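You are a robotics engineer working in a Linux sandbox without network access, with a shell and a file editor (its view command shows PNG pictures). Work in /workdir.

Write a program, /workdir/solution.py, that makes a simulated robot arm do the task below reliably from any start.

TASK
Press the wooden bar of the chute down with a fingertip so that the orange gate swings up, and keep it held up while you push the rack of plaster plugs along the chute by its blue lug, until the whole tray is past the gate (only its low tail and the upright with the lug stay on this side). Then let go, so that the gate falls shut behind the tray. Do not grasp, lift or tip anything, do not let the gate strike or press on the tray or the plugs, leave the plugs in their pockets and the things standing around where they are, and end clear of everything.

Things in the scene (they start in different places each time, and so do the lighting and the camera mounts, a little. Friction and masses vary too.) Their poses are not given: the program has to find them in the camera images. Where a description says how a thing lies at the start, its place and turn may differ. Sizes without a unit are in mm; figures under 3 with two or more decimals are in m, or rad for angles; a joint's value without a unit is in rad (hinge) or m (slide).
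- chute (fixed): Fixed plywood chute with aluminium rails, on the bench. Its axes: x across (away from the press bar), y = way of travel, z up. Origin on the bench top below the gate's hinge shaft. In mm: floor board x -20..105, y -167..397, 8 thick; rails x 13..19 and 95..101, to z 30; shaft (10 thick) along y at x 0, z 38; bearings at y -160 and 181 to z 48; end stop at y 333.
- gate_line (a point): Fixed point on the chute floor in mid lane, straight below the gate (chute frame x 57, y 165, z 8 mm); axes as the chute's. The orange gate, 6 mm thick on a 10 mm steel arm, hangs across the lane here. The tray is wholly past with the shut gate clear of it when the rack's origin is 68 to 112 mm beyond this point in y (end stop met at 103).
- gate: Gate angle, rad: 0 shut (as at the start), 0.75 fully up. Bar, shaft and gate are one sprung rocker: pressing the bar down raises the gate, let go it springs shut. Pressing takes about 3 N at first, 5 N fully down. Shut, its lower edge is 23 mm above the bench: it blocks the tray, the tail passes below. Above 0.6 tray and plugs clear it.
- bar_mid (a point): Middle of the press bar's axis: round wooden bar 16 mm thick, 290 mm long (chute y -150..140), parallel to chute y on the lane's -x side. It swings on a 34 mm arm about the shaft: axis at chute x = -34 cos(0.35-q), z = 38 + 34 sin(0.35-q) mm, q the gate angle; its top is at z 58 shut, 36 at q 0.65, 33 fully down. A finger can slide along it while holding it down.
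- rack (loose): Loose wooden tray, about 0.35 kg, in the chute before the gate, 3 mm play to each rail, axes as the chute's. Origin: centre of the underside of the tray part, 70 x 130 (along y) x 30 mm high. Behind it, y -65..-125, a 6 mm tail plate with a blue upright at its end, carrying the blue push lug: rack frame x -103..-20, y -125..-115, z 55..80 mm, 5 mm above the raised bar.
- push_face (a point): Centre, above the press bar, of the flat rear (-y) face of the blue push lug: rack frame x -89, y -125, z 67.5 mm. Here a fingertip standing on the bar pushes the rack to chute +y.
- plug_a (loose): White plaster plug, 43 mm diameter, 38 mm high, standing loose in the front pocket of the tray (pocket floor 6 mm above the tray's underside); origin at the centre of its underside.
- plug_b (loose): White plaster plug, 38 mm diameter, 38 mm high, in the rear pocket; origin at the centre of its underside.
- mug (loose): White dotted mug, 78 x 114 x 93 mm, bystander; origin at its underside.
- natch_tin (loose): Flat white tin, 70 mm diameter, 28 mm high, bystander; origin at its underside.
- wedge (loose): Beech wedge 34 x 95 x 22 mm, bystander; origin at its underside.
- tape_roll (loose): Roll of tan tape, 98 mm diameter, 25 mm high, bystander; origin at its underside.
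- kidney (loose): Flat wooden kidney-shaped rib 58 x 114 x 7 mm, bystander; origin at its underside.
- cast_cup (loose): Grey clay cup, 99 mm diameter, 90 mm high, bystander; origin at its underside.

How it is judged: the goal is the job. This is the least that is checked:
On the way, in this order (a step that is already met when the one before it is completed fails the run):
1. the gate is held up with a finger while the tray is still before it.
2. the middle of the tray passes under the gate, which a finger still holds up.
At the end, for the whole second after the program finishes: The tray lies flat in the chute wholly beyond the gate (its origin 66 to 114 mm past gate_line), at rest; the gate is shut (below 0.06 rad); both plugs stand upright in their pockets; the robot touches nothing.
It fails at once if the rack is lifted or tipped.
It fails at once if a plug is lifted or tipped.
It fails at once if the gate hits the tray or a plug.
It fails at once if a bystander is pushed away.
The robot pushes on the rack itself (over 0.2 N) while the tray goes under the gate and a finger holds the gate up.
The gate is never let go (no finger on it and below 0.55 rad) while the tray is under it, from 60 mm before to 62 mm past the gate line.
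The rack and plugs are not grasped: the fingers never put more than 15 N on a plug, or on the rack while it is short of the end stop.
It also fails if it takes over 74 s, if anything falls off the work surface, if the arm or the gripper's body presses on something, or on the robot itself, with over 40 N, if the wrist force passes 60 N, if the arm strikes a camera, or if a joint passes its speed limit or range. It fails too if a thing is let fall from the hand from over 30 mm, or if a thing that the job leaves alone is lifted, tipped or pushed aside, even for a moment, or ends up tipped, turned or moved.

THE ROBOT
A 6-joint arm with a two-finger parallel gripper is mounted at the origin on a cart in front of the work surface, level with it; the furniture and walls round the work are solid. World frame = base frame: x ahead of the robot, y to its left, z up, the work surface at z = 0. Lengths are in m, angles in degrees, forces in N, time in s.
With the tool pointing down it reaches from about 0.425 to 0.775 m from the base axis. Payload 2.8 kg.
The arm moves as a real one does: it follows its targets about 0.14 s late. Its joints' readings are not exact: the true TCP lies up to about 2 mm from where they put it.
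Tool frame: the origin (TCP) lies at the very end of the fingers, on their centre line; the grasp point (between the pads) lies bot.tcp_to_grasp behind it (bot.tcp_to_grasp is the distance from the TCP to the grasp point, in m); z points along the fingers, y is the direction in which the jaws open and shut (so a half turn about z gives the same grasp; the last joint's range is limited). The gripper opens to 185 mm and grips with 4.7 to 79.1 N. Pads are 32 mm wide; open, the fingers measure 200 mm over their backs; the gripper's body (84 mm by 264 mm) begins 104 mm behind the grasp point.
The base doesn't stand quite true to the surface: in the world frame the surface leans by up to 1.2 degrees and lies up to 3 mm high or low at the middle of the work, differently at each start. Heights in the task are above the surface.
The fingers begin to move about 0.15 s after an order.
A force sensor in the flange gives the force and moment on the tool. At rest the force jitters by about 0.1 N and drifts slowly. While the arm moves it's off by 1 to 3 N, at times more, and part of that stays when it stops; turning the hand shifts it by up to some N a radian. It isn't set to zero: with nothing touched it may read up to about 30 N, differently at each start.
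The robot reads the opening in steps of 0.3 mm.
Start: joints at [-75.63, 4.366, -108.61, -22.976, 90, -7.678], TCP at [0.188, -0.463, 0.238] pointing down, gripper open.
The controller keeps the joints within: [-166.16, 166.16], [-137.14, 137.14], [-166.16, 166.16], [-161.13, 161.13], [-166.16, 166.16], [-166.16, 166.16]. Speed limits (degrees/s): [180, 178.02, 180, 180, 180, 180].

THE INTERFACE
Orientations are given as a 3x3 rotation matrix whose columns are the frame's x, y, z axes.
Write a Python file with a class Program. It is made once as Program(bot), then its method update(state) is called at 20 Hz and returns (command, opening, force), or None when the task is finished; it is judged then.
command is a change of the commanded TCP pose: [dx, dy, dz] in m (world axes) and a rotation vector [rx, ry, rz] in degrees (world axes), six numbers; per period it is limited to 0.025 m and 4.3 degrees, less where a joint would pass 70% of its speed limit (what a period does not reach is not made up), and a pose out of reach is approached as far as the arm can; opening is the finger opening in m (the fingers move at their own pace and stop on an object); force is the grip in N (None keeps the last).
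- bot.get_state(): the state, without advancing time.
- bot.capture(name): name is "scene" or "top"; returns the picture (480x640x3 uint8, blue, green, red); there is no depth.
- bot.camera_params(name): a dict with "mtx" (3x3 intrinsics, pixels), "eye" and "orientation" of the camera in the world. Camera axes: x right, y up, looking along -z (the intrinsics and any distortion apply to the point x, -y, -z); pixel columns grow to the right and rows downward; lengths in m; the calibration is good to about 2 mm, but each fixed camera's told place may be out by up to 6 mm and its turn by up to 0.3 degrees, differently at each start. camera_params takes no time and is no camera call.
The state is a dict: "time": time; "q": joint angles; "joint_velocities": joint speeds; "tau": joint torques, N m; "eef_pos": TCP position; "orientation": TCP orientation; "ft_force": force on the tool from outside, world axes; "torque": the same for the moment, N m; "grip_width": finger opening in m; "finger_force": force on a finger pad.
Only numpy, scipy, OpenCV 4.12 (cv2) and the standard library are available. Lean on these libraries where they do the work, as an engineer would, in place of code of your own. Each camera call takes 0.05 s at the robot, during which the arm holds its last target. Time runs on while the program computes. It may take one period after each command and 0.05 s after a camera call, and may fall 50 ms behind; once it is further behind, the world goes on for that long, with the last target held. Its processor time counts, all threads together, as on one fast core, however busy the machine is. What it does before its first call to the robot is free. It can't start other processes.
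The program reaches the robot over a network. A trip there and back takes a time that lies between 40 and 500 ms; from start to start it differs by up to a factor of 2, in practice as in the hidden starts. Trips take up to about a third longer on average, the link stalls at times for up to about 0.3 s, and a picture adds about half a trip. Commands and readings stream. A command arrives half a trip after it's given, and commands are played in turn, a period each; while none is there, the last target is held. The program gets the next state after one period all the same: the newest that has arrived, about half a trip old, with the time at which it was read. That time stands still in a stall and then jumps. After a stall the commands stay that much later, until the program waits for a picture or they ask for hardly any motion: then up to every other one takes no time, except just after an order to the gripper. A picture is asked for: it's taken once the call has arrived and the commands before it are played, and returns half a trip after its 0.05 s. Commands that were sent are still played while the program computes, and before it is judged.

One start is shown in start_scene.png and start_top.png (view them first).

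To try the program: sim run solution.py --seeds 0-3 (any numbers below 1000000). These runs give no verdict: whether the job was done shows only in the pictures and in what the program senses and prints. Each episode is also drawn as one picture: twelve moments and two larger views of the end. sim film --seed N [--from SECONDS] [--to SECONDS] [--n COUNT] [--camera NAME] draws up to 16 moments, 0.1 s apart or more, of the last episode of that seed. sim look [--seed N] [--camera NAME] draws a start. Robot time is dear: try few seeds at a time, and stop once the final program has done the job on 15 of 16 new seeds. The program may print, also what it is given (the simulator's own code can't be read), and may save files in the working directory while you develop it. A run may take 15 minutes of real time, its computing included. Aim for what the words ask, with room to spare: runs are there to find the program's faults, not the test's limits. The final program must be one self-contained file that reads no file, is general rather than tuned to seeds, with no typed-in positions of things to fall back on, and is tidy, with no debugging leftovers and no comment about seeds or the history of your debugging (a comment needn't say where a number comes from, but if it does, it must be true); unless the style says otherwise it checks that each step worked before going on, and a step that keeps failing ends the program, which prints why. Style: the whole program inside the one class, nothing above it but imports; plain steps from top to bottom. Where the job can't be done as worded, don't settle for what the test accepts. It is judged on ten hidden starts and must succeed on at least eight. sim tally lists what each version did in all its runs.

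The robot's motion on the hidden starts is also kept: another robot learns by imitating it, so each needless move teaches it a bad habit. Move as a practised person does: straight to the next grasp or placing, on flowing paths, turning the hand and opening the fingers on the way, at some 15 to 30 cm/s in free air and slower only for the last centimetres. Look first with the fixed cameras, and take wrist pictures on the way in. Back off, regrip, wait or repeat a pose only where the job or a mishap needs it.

View /workdir/start_scene.png

View /workdir/start_top.png

```bash
cd /workdir; ls -la; sim --help; nproc; python3 -c "import cv2,scipy,numpy;print(cv2.__version__,scipy.__version__,numpy.__version__)"; pip list 2>/dev/null
```

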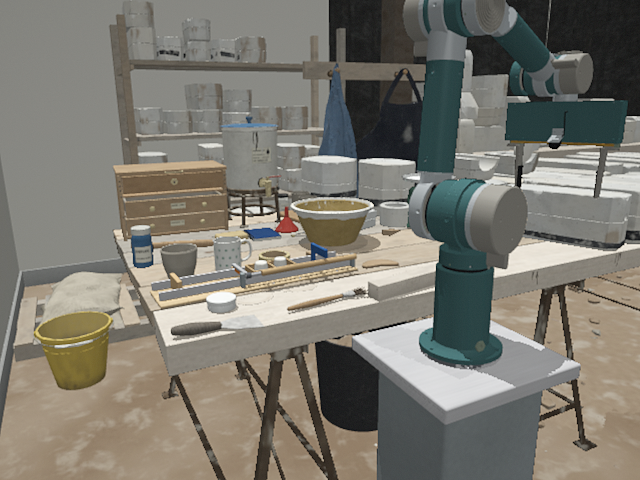

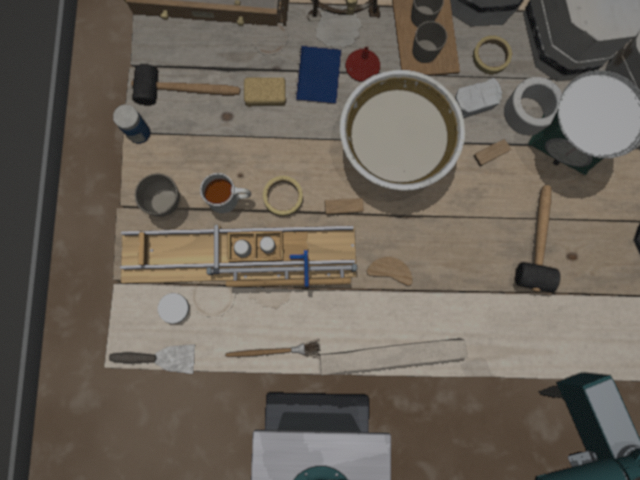

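```text
total 824
drwxr-xr-x  3 agent agent   4096 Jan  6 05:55 .
drwxr-xr-x 23 root  root    4096 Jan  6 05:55 ..
drwxr-xr-x  2 agent agent   4096 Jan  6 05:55 pics
-rw-r--r--  1 agent agent 442386 Jan  1  1970 start_scene.png
-rw-r--r--  1 agent agent 383384 Jan  1  1970 start_top.png
usage: sim [-h] {run,look,film,tally} ...

positional arguments:
  {run,look,film,tally}

options:
  -h, --help            show this help message and exit
4
4.12.0 1.16.1 2.3.5
```

```bash
cd /workdir; for c in run look film tally; do sim $c --help; done; ls pics
cat > probe.py <<'E'
import numpy as np, cv2, pickle, time
class Program:
    def __init__(s,bot):
        s.bot=bot
        st=bot.get_state(); print(st, bot.tcp_to_grasp, [a for a in dir(bot) if not a.startswith('_')])
        d={}
        for n in ('top','scene'):
            d[n]=(bot.capture(n),bot.camera_params(n)); print(d[n][1]); print(bot.get_state()['time'])
        import os
        os.makedirs('data',exist_ok=True)
        k=len(os.listdir('data'))
        pickle.dump(d,open('data/%03d_%d.pkl'%(k,os.getpid()),'wb'))
    def update(s,st): return None
E
sim run probe.py --seeds 0-0; ls data pics
```

```text
usage: sim run [-h] [--seeds SEEDS] [--film] program

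positional arguments:
  program

options:
  -h, --help     show this help message and exit
  --seeds SEEDS
  --film
usage: sim look [-h] [--seed SEED] [--camera CAMERA]

options:
  -h, --help       show this help message and exit
  --seed SEED
  --camera CAMERA
usage: sim film [-h] [--seed SEED] [--from START] [--to STOP] [--n N]
                [--camera CAMERA]

options:
  -h, --help       show this help message and exit
  --seed SEED
  --from START
  --to STOP
  --n N
  --camera CAMERA
usage: sim tally [-h] [program]

positional arguments:
  program

options:
  -h, --help  show this help message and exit
seed 0: ran (2.01 s)
  peaks (forces smoothed over 0.04 s; joint_speed as a share of its limit): {'wrist_N': 0.15, 'joint_speed': 0.0}
  printed:
    {'time': 0.0, 'q': array([ -75.63026493,    4.39705973, -108.65860165,  -22.94563327,
             90.00033569,   -7.67783537]), 'joint_velocities': array([ 0.08998046, -0.03891209, -0.17942093, -0.083984  , -0.13767193,
           -0.00968128]), 'tau': array([-5.49516956e-02, -2.72775072e+01,  2.38513055e+01, -5.48226009e+00,
           -1.97495880e-02,  2.59055045e-02]), 'eef_pos': array([ 0.18758668, -0.46295874,  0.23771559]), 'orientation': array([[ 3.75375816e-01, -9.26872578e-01, -4.70913813e-04],
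           [-9.26870745e-01, -3.75376019e-01,  1.86172629e-03],
           [-1.90235280e-03, -2.62370788e-04, -9.99998156e-01]]), 'ft_force': array([ 2.5616065 ,  4.35642864, -7.2608497 ]), 'torque': array([ 0.14045068, -0.01916103,  0.0391222 ]), 'finger_force': 0.0, 'grip_width': 0.184688} 0.0115 ['IKError', 'camera_params', 'capture', 'get_state', 'tcp_to_grasp']
    {'mtx': array([[575.16865486,   0.        , 319.20559766],
           [  0.        , 575.16865486, 236.92903698],
           [  0.        ,   0.        ,   1.        ]]), 'eye': array([0.38307842, 0.02725492, 1.37197235]), 'orientation': array([[ 0.0025973 ,  0.9850375 , -0.17232056],
           [-0.99995788,  0.00104137, -0.00911902],
           [-0.00880313,  0.17233699,  0.98499871]])}
    0.2333
    {'mtx': array([[510.08893468,   0.        , 317.12582646],
           [  0.        , 510.08893468, 236.97896479],
           [  0.        ,   0.        ,   1.        ]]), 'eye': array([-0.69933943,  0.64562803,  0.45611406]), 'orientation': array([[-0.45781852,  0.21569649, -0.86248317],
           [-0.88824578, -0.15211715,  0.43345104],
           [-0.03770461,  0.96453895,  0.26123355]])}
    0.6083
1 run
data:
000_899.pkl

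pics:
```

```bash
cd /workdir; sim run probe.py --seeds 1-7 | grep -E "seed|^    0\.|eye"; ls data pics; sim look --seed 0 --camera top; sim look --seed 0 --camera wrist; ls pics
```

```text
seed 1: ran (2.36 s)
           [  0.        ,   0.        ,   1.        ]]), 'eye': array([0.40500522, 0.03333228, 1.36788296]), 'orientation': array([[-0.01903209,  0.99106403, -0.13202225],
    0.3417
           [  0.        ,   0.        ,   1.        ]]), 'eye': array([-0.67572689,  0.66954927,  0.46904586]), 'orientation': array([[-0.43652292,  0.24470982, -0.86577413],
    0.9167
seed 2: ran (2.37 s)
           [  0.        ,   0.        ,   1.        ]]), 'eye': array([0.36375048, 0.00498543, 1.39194345]), 'orientation': array([[-0.02901744,  0.98472066, -0.17170676],
    0.3667
           [  0.        ,   0.        ,   1.        ]]), 'eye': array([-0.70576665,  0.64403489,  0.45808878]), 'orientation': array([[-0.44296363,  0.23122854, -0.86620817],
    0.9
seed 3: ran (2.33 s)
           [  0.        ,   0.        ,   1.        ]]), 'eye': array([0.35640442, 0.01591048, 1.38146776]), 'orientation': array([[-0.01221348,  0.98446679, -0.17514559],
    0.3417
           [  0.        ,   0.        ,   1.        ]]), 'eye': array([-0.70345996,  0.6594712 ,  0.43440128]), 'orientation': array([[-0.42952531,  0.21882896, -0.87614034],
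    0.85
seed 4: ran (2.13 s)
           [  0.        ,   0.        ,   1.        ]]), 'eye': array([0.40058936, 0.03485385, 1.36659741]), 'orientation': array([[-0.03249051,  0.98611828, -0.16283462],
    0.3167
           [  0.        ,   0.        ,   1.        ]]), 'eye': array([-0.68248172,  0.6745389 ,  0.48613046]), 'orientation': array([[-0.44552211,  0.25695132, -0.85760484],
    0.675
seed 5: ran (2.58 s)
           [  0.        ,   0.        ,   1.        ]]), 'eye': array([0.35950796, 0.00632551, 1.39035243]), 'orientation': array([[-0.01964969,  0.98356145, -0.17950145],
    0.5
           [  0.        ,   0.        ,   1.        ]]), 'eye': array([-0.69242701,  0.67055022,  0.45809013]), 'orientation': array([[-0.43908559,  0.20736669, -0.87418699],
seed 6: ran (2.28 s)
           [  0.        ,   0.        ,   1.        ]]), 'eye': array([0.38665647, 0.00665116, 1.39765531]), 'orientation': array([[ 0.02358999,  0.98832092, -0.15054987],
    0.3667
           [  0.        ,   0.        ,   1.        ]]), 'eye': array([-0.67486844,  0.67685425,  0.49425348]), 'orientation': array([[-0.45109497,  0.231975  , -0.86180098],
    0.8417
seed 7: ran (2.04 s)
           [  0.        ,   0.        ,   1.        ]]), 'eye': array([0.37094289, 0.01865584, 1.36075485]), 'orientation': array([[-0.01574954,  0.98612431, -0.16525981],
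    0.25
           [  0.        ,   0.        ,   1.        ]]), 'eye': array([-0.71757985,  0.6501364 ,  0.44231244]), 'orientation': array([[-0.44404559,  0.19468409, -0.87459798],
    0.6417
data:
000_899.pkl
001_928.pkl
002_931.pkl
003_933.pkl
004_934.pkl
005_965.pkl
006_968.pkl
007_962.pkl

pics:
picture: /workdir/pics/look_1.png
look_1.png
refused: cameras: scene, top
```

```bash
cd /workdir; cat > v.py <<'E'
import pickle,glob,cv2,numpy as np
D=[pickle.load(open(f,'rb')) for f in sorted(glob.glob('data/*.pkl'))]
t=[cv2.resize(d['top'][0][130:370,60:500],None,fx=2,fy=2,interpolation=cv2.INTER_CUBIC) for d in D]
cv2.imwrite('pics/a.png',np.vstack([np.hstack(t[i:i+2]) for i in range(0,8,2)]))
t=[cv2.resize(d['scene'][0][200:350,110:450],None,fx=2.6,fy=2.6,interpolation=cv2.INTER_CUBIC) for d in D]
cv2.imwrite('pics/b.png',np.vstack([np.hstack(t[i:i+2]) for i in range(0,8,2)]))
E
python3 v.py
```

View /workdir/pics/a.png

View /workdir/pics/b.png

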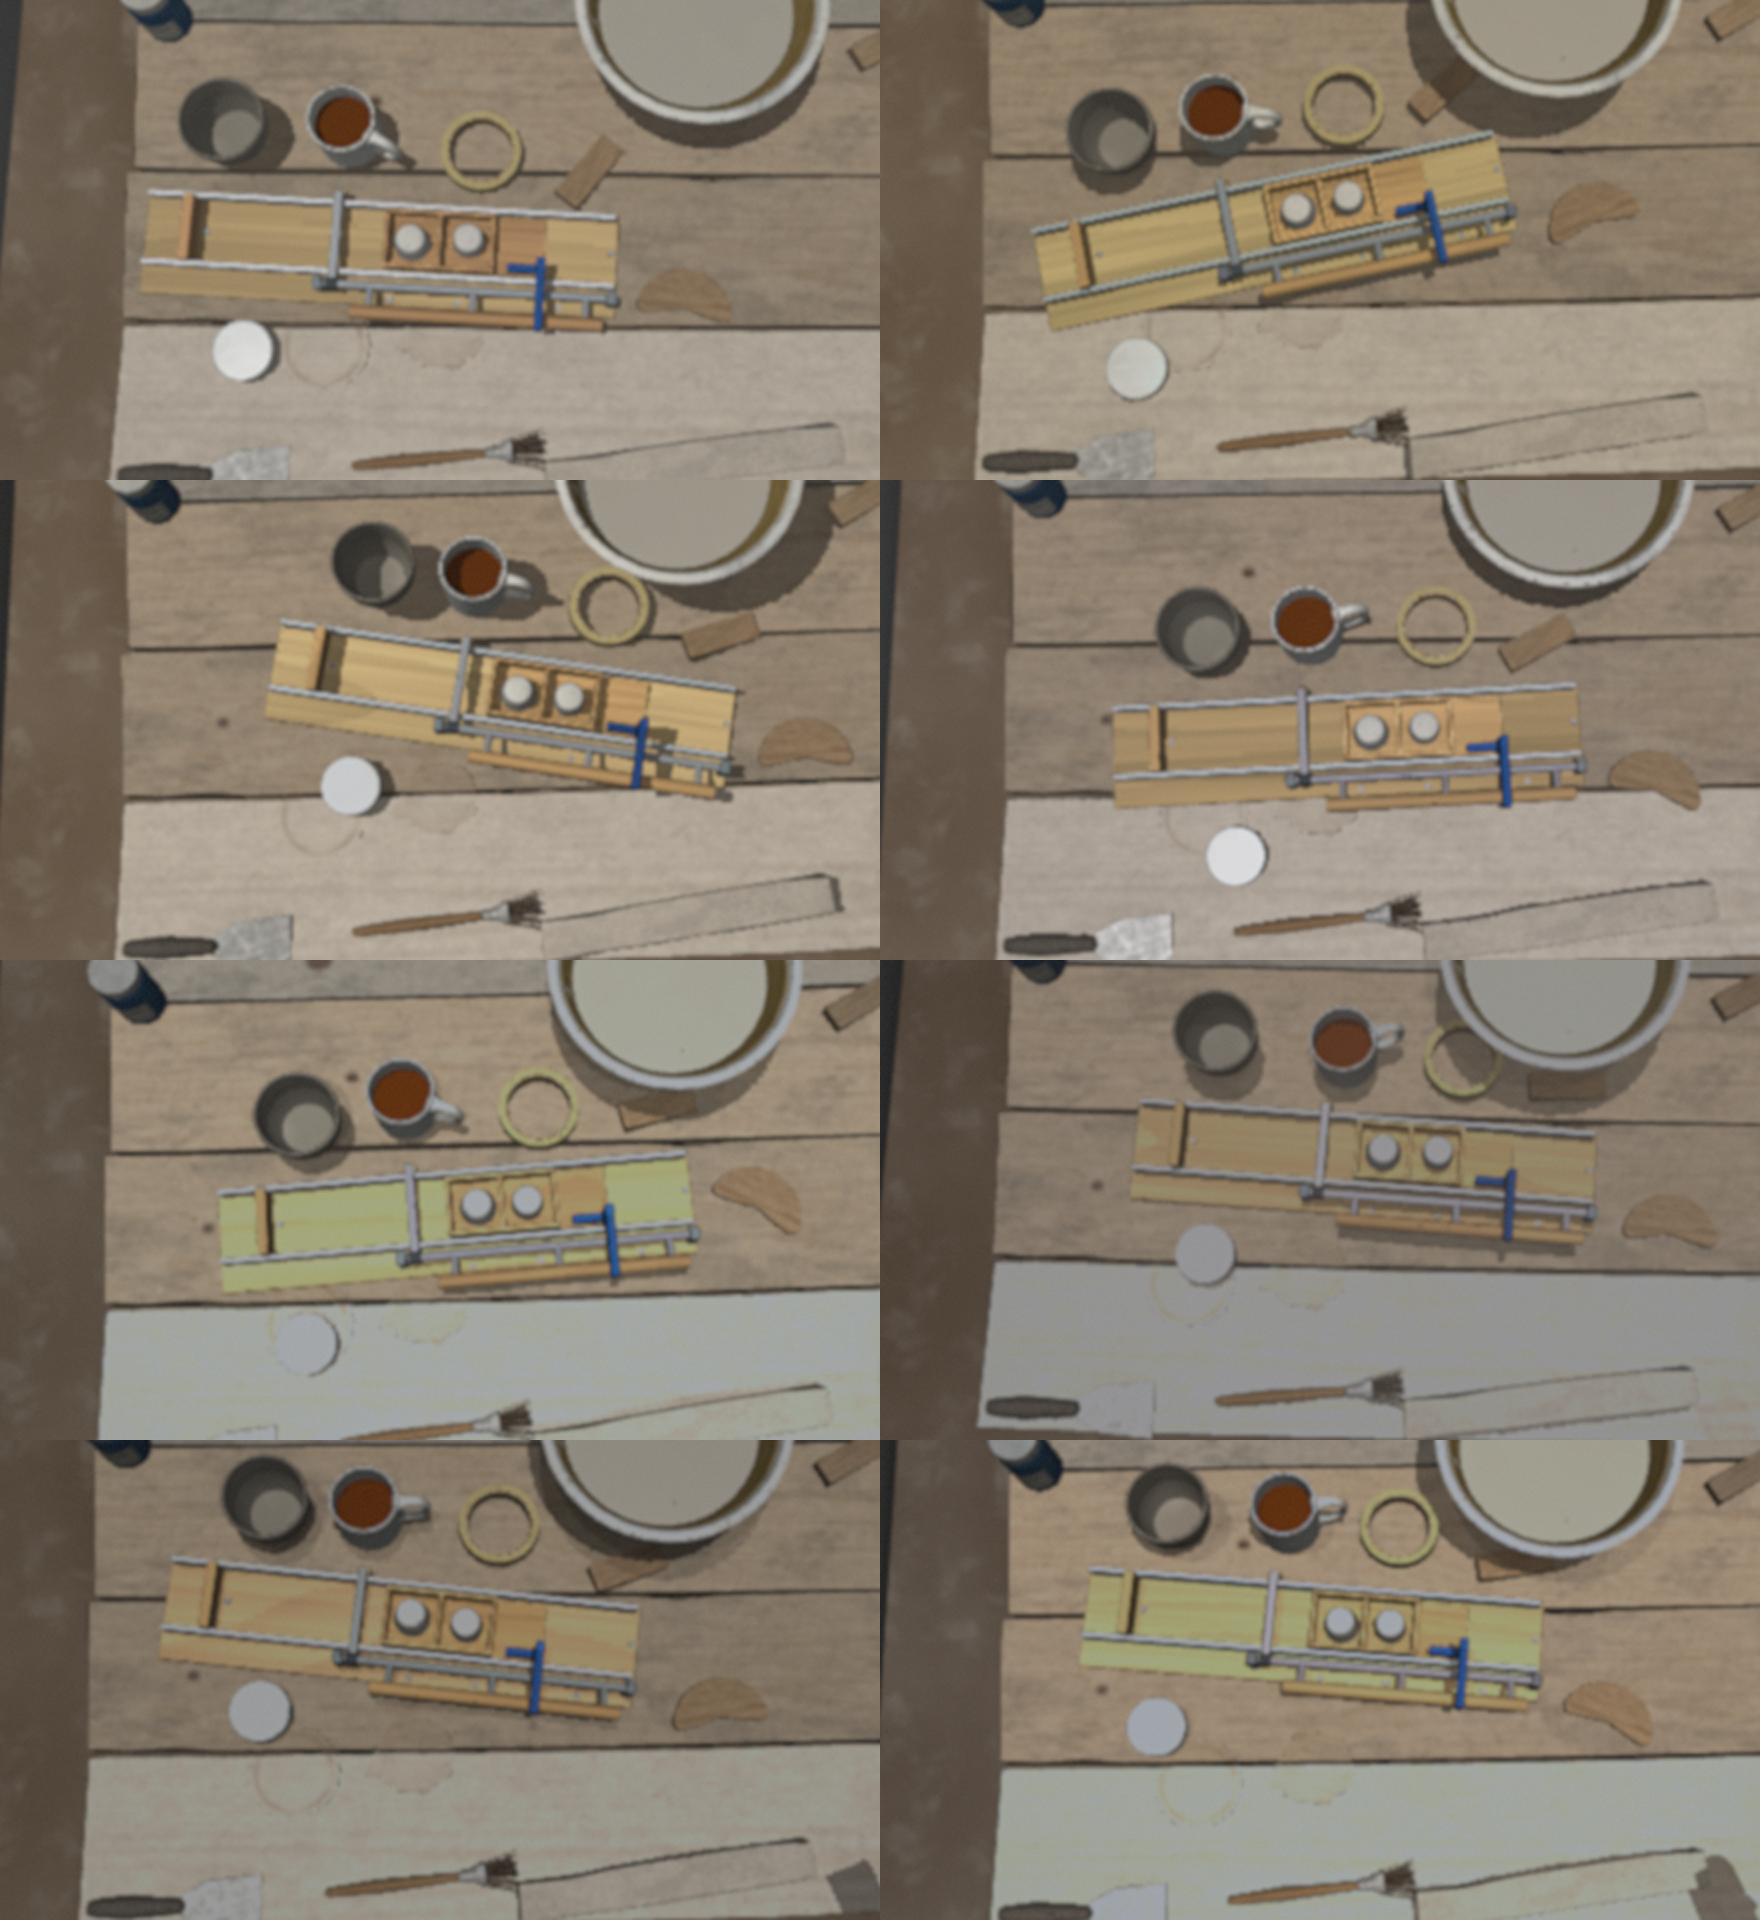

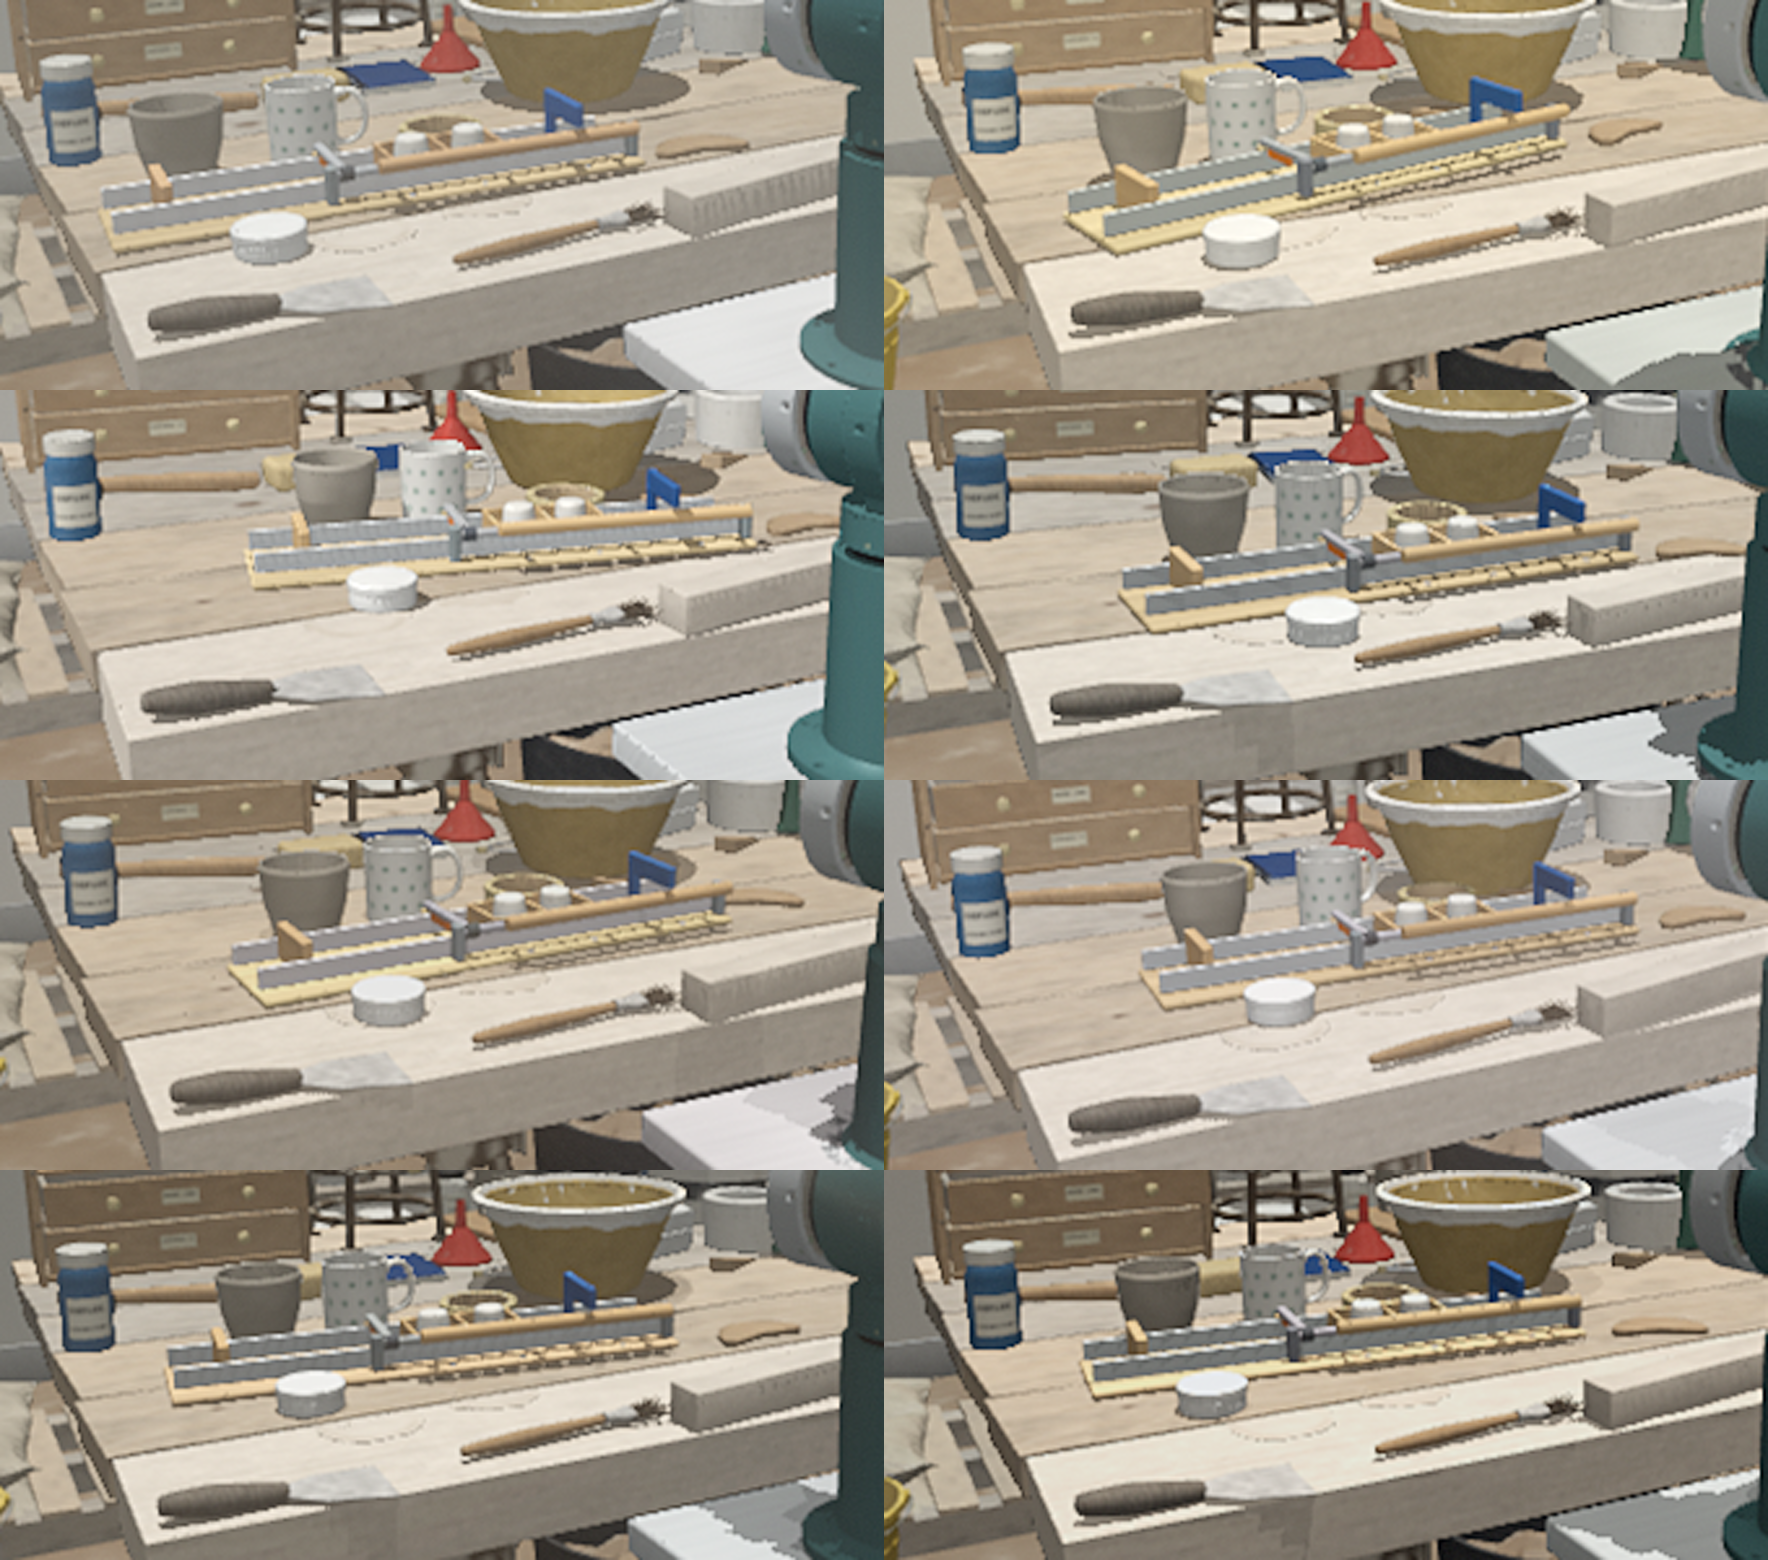

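```bash
cd /workdir; cat > v.py <<'E'
import pickle,glob,cv2,numpy as np
D=[pickle.load(open(f,'rb')) for f in sorted(glob.glob('data/*.pkl'))]
a=cv2.resize(D[3]['top'][0][215:305,165:425],None,fx=6,fy=6,interpolation=cv2.INTER_CUBIC)
b=cv2.resize(D[1]['scene'][0][220:305,160:420],None,fx=6,fy=6,interpolation=cv2.INTER_CUBIC)
c=cv2.resize(D[1]['scene'][0][70:230,380:640],None,fx=6,fy=6,interpolation=cv2.INTER_CUBIC)
cv2.imwrite('pics/a.png',np.vstack([a,b,c]))
E
python3 v.py
```

View /workdir/pics/a.png

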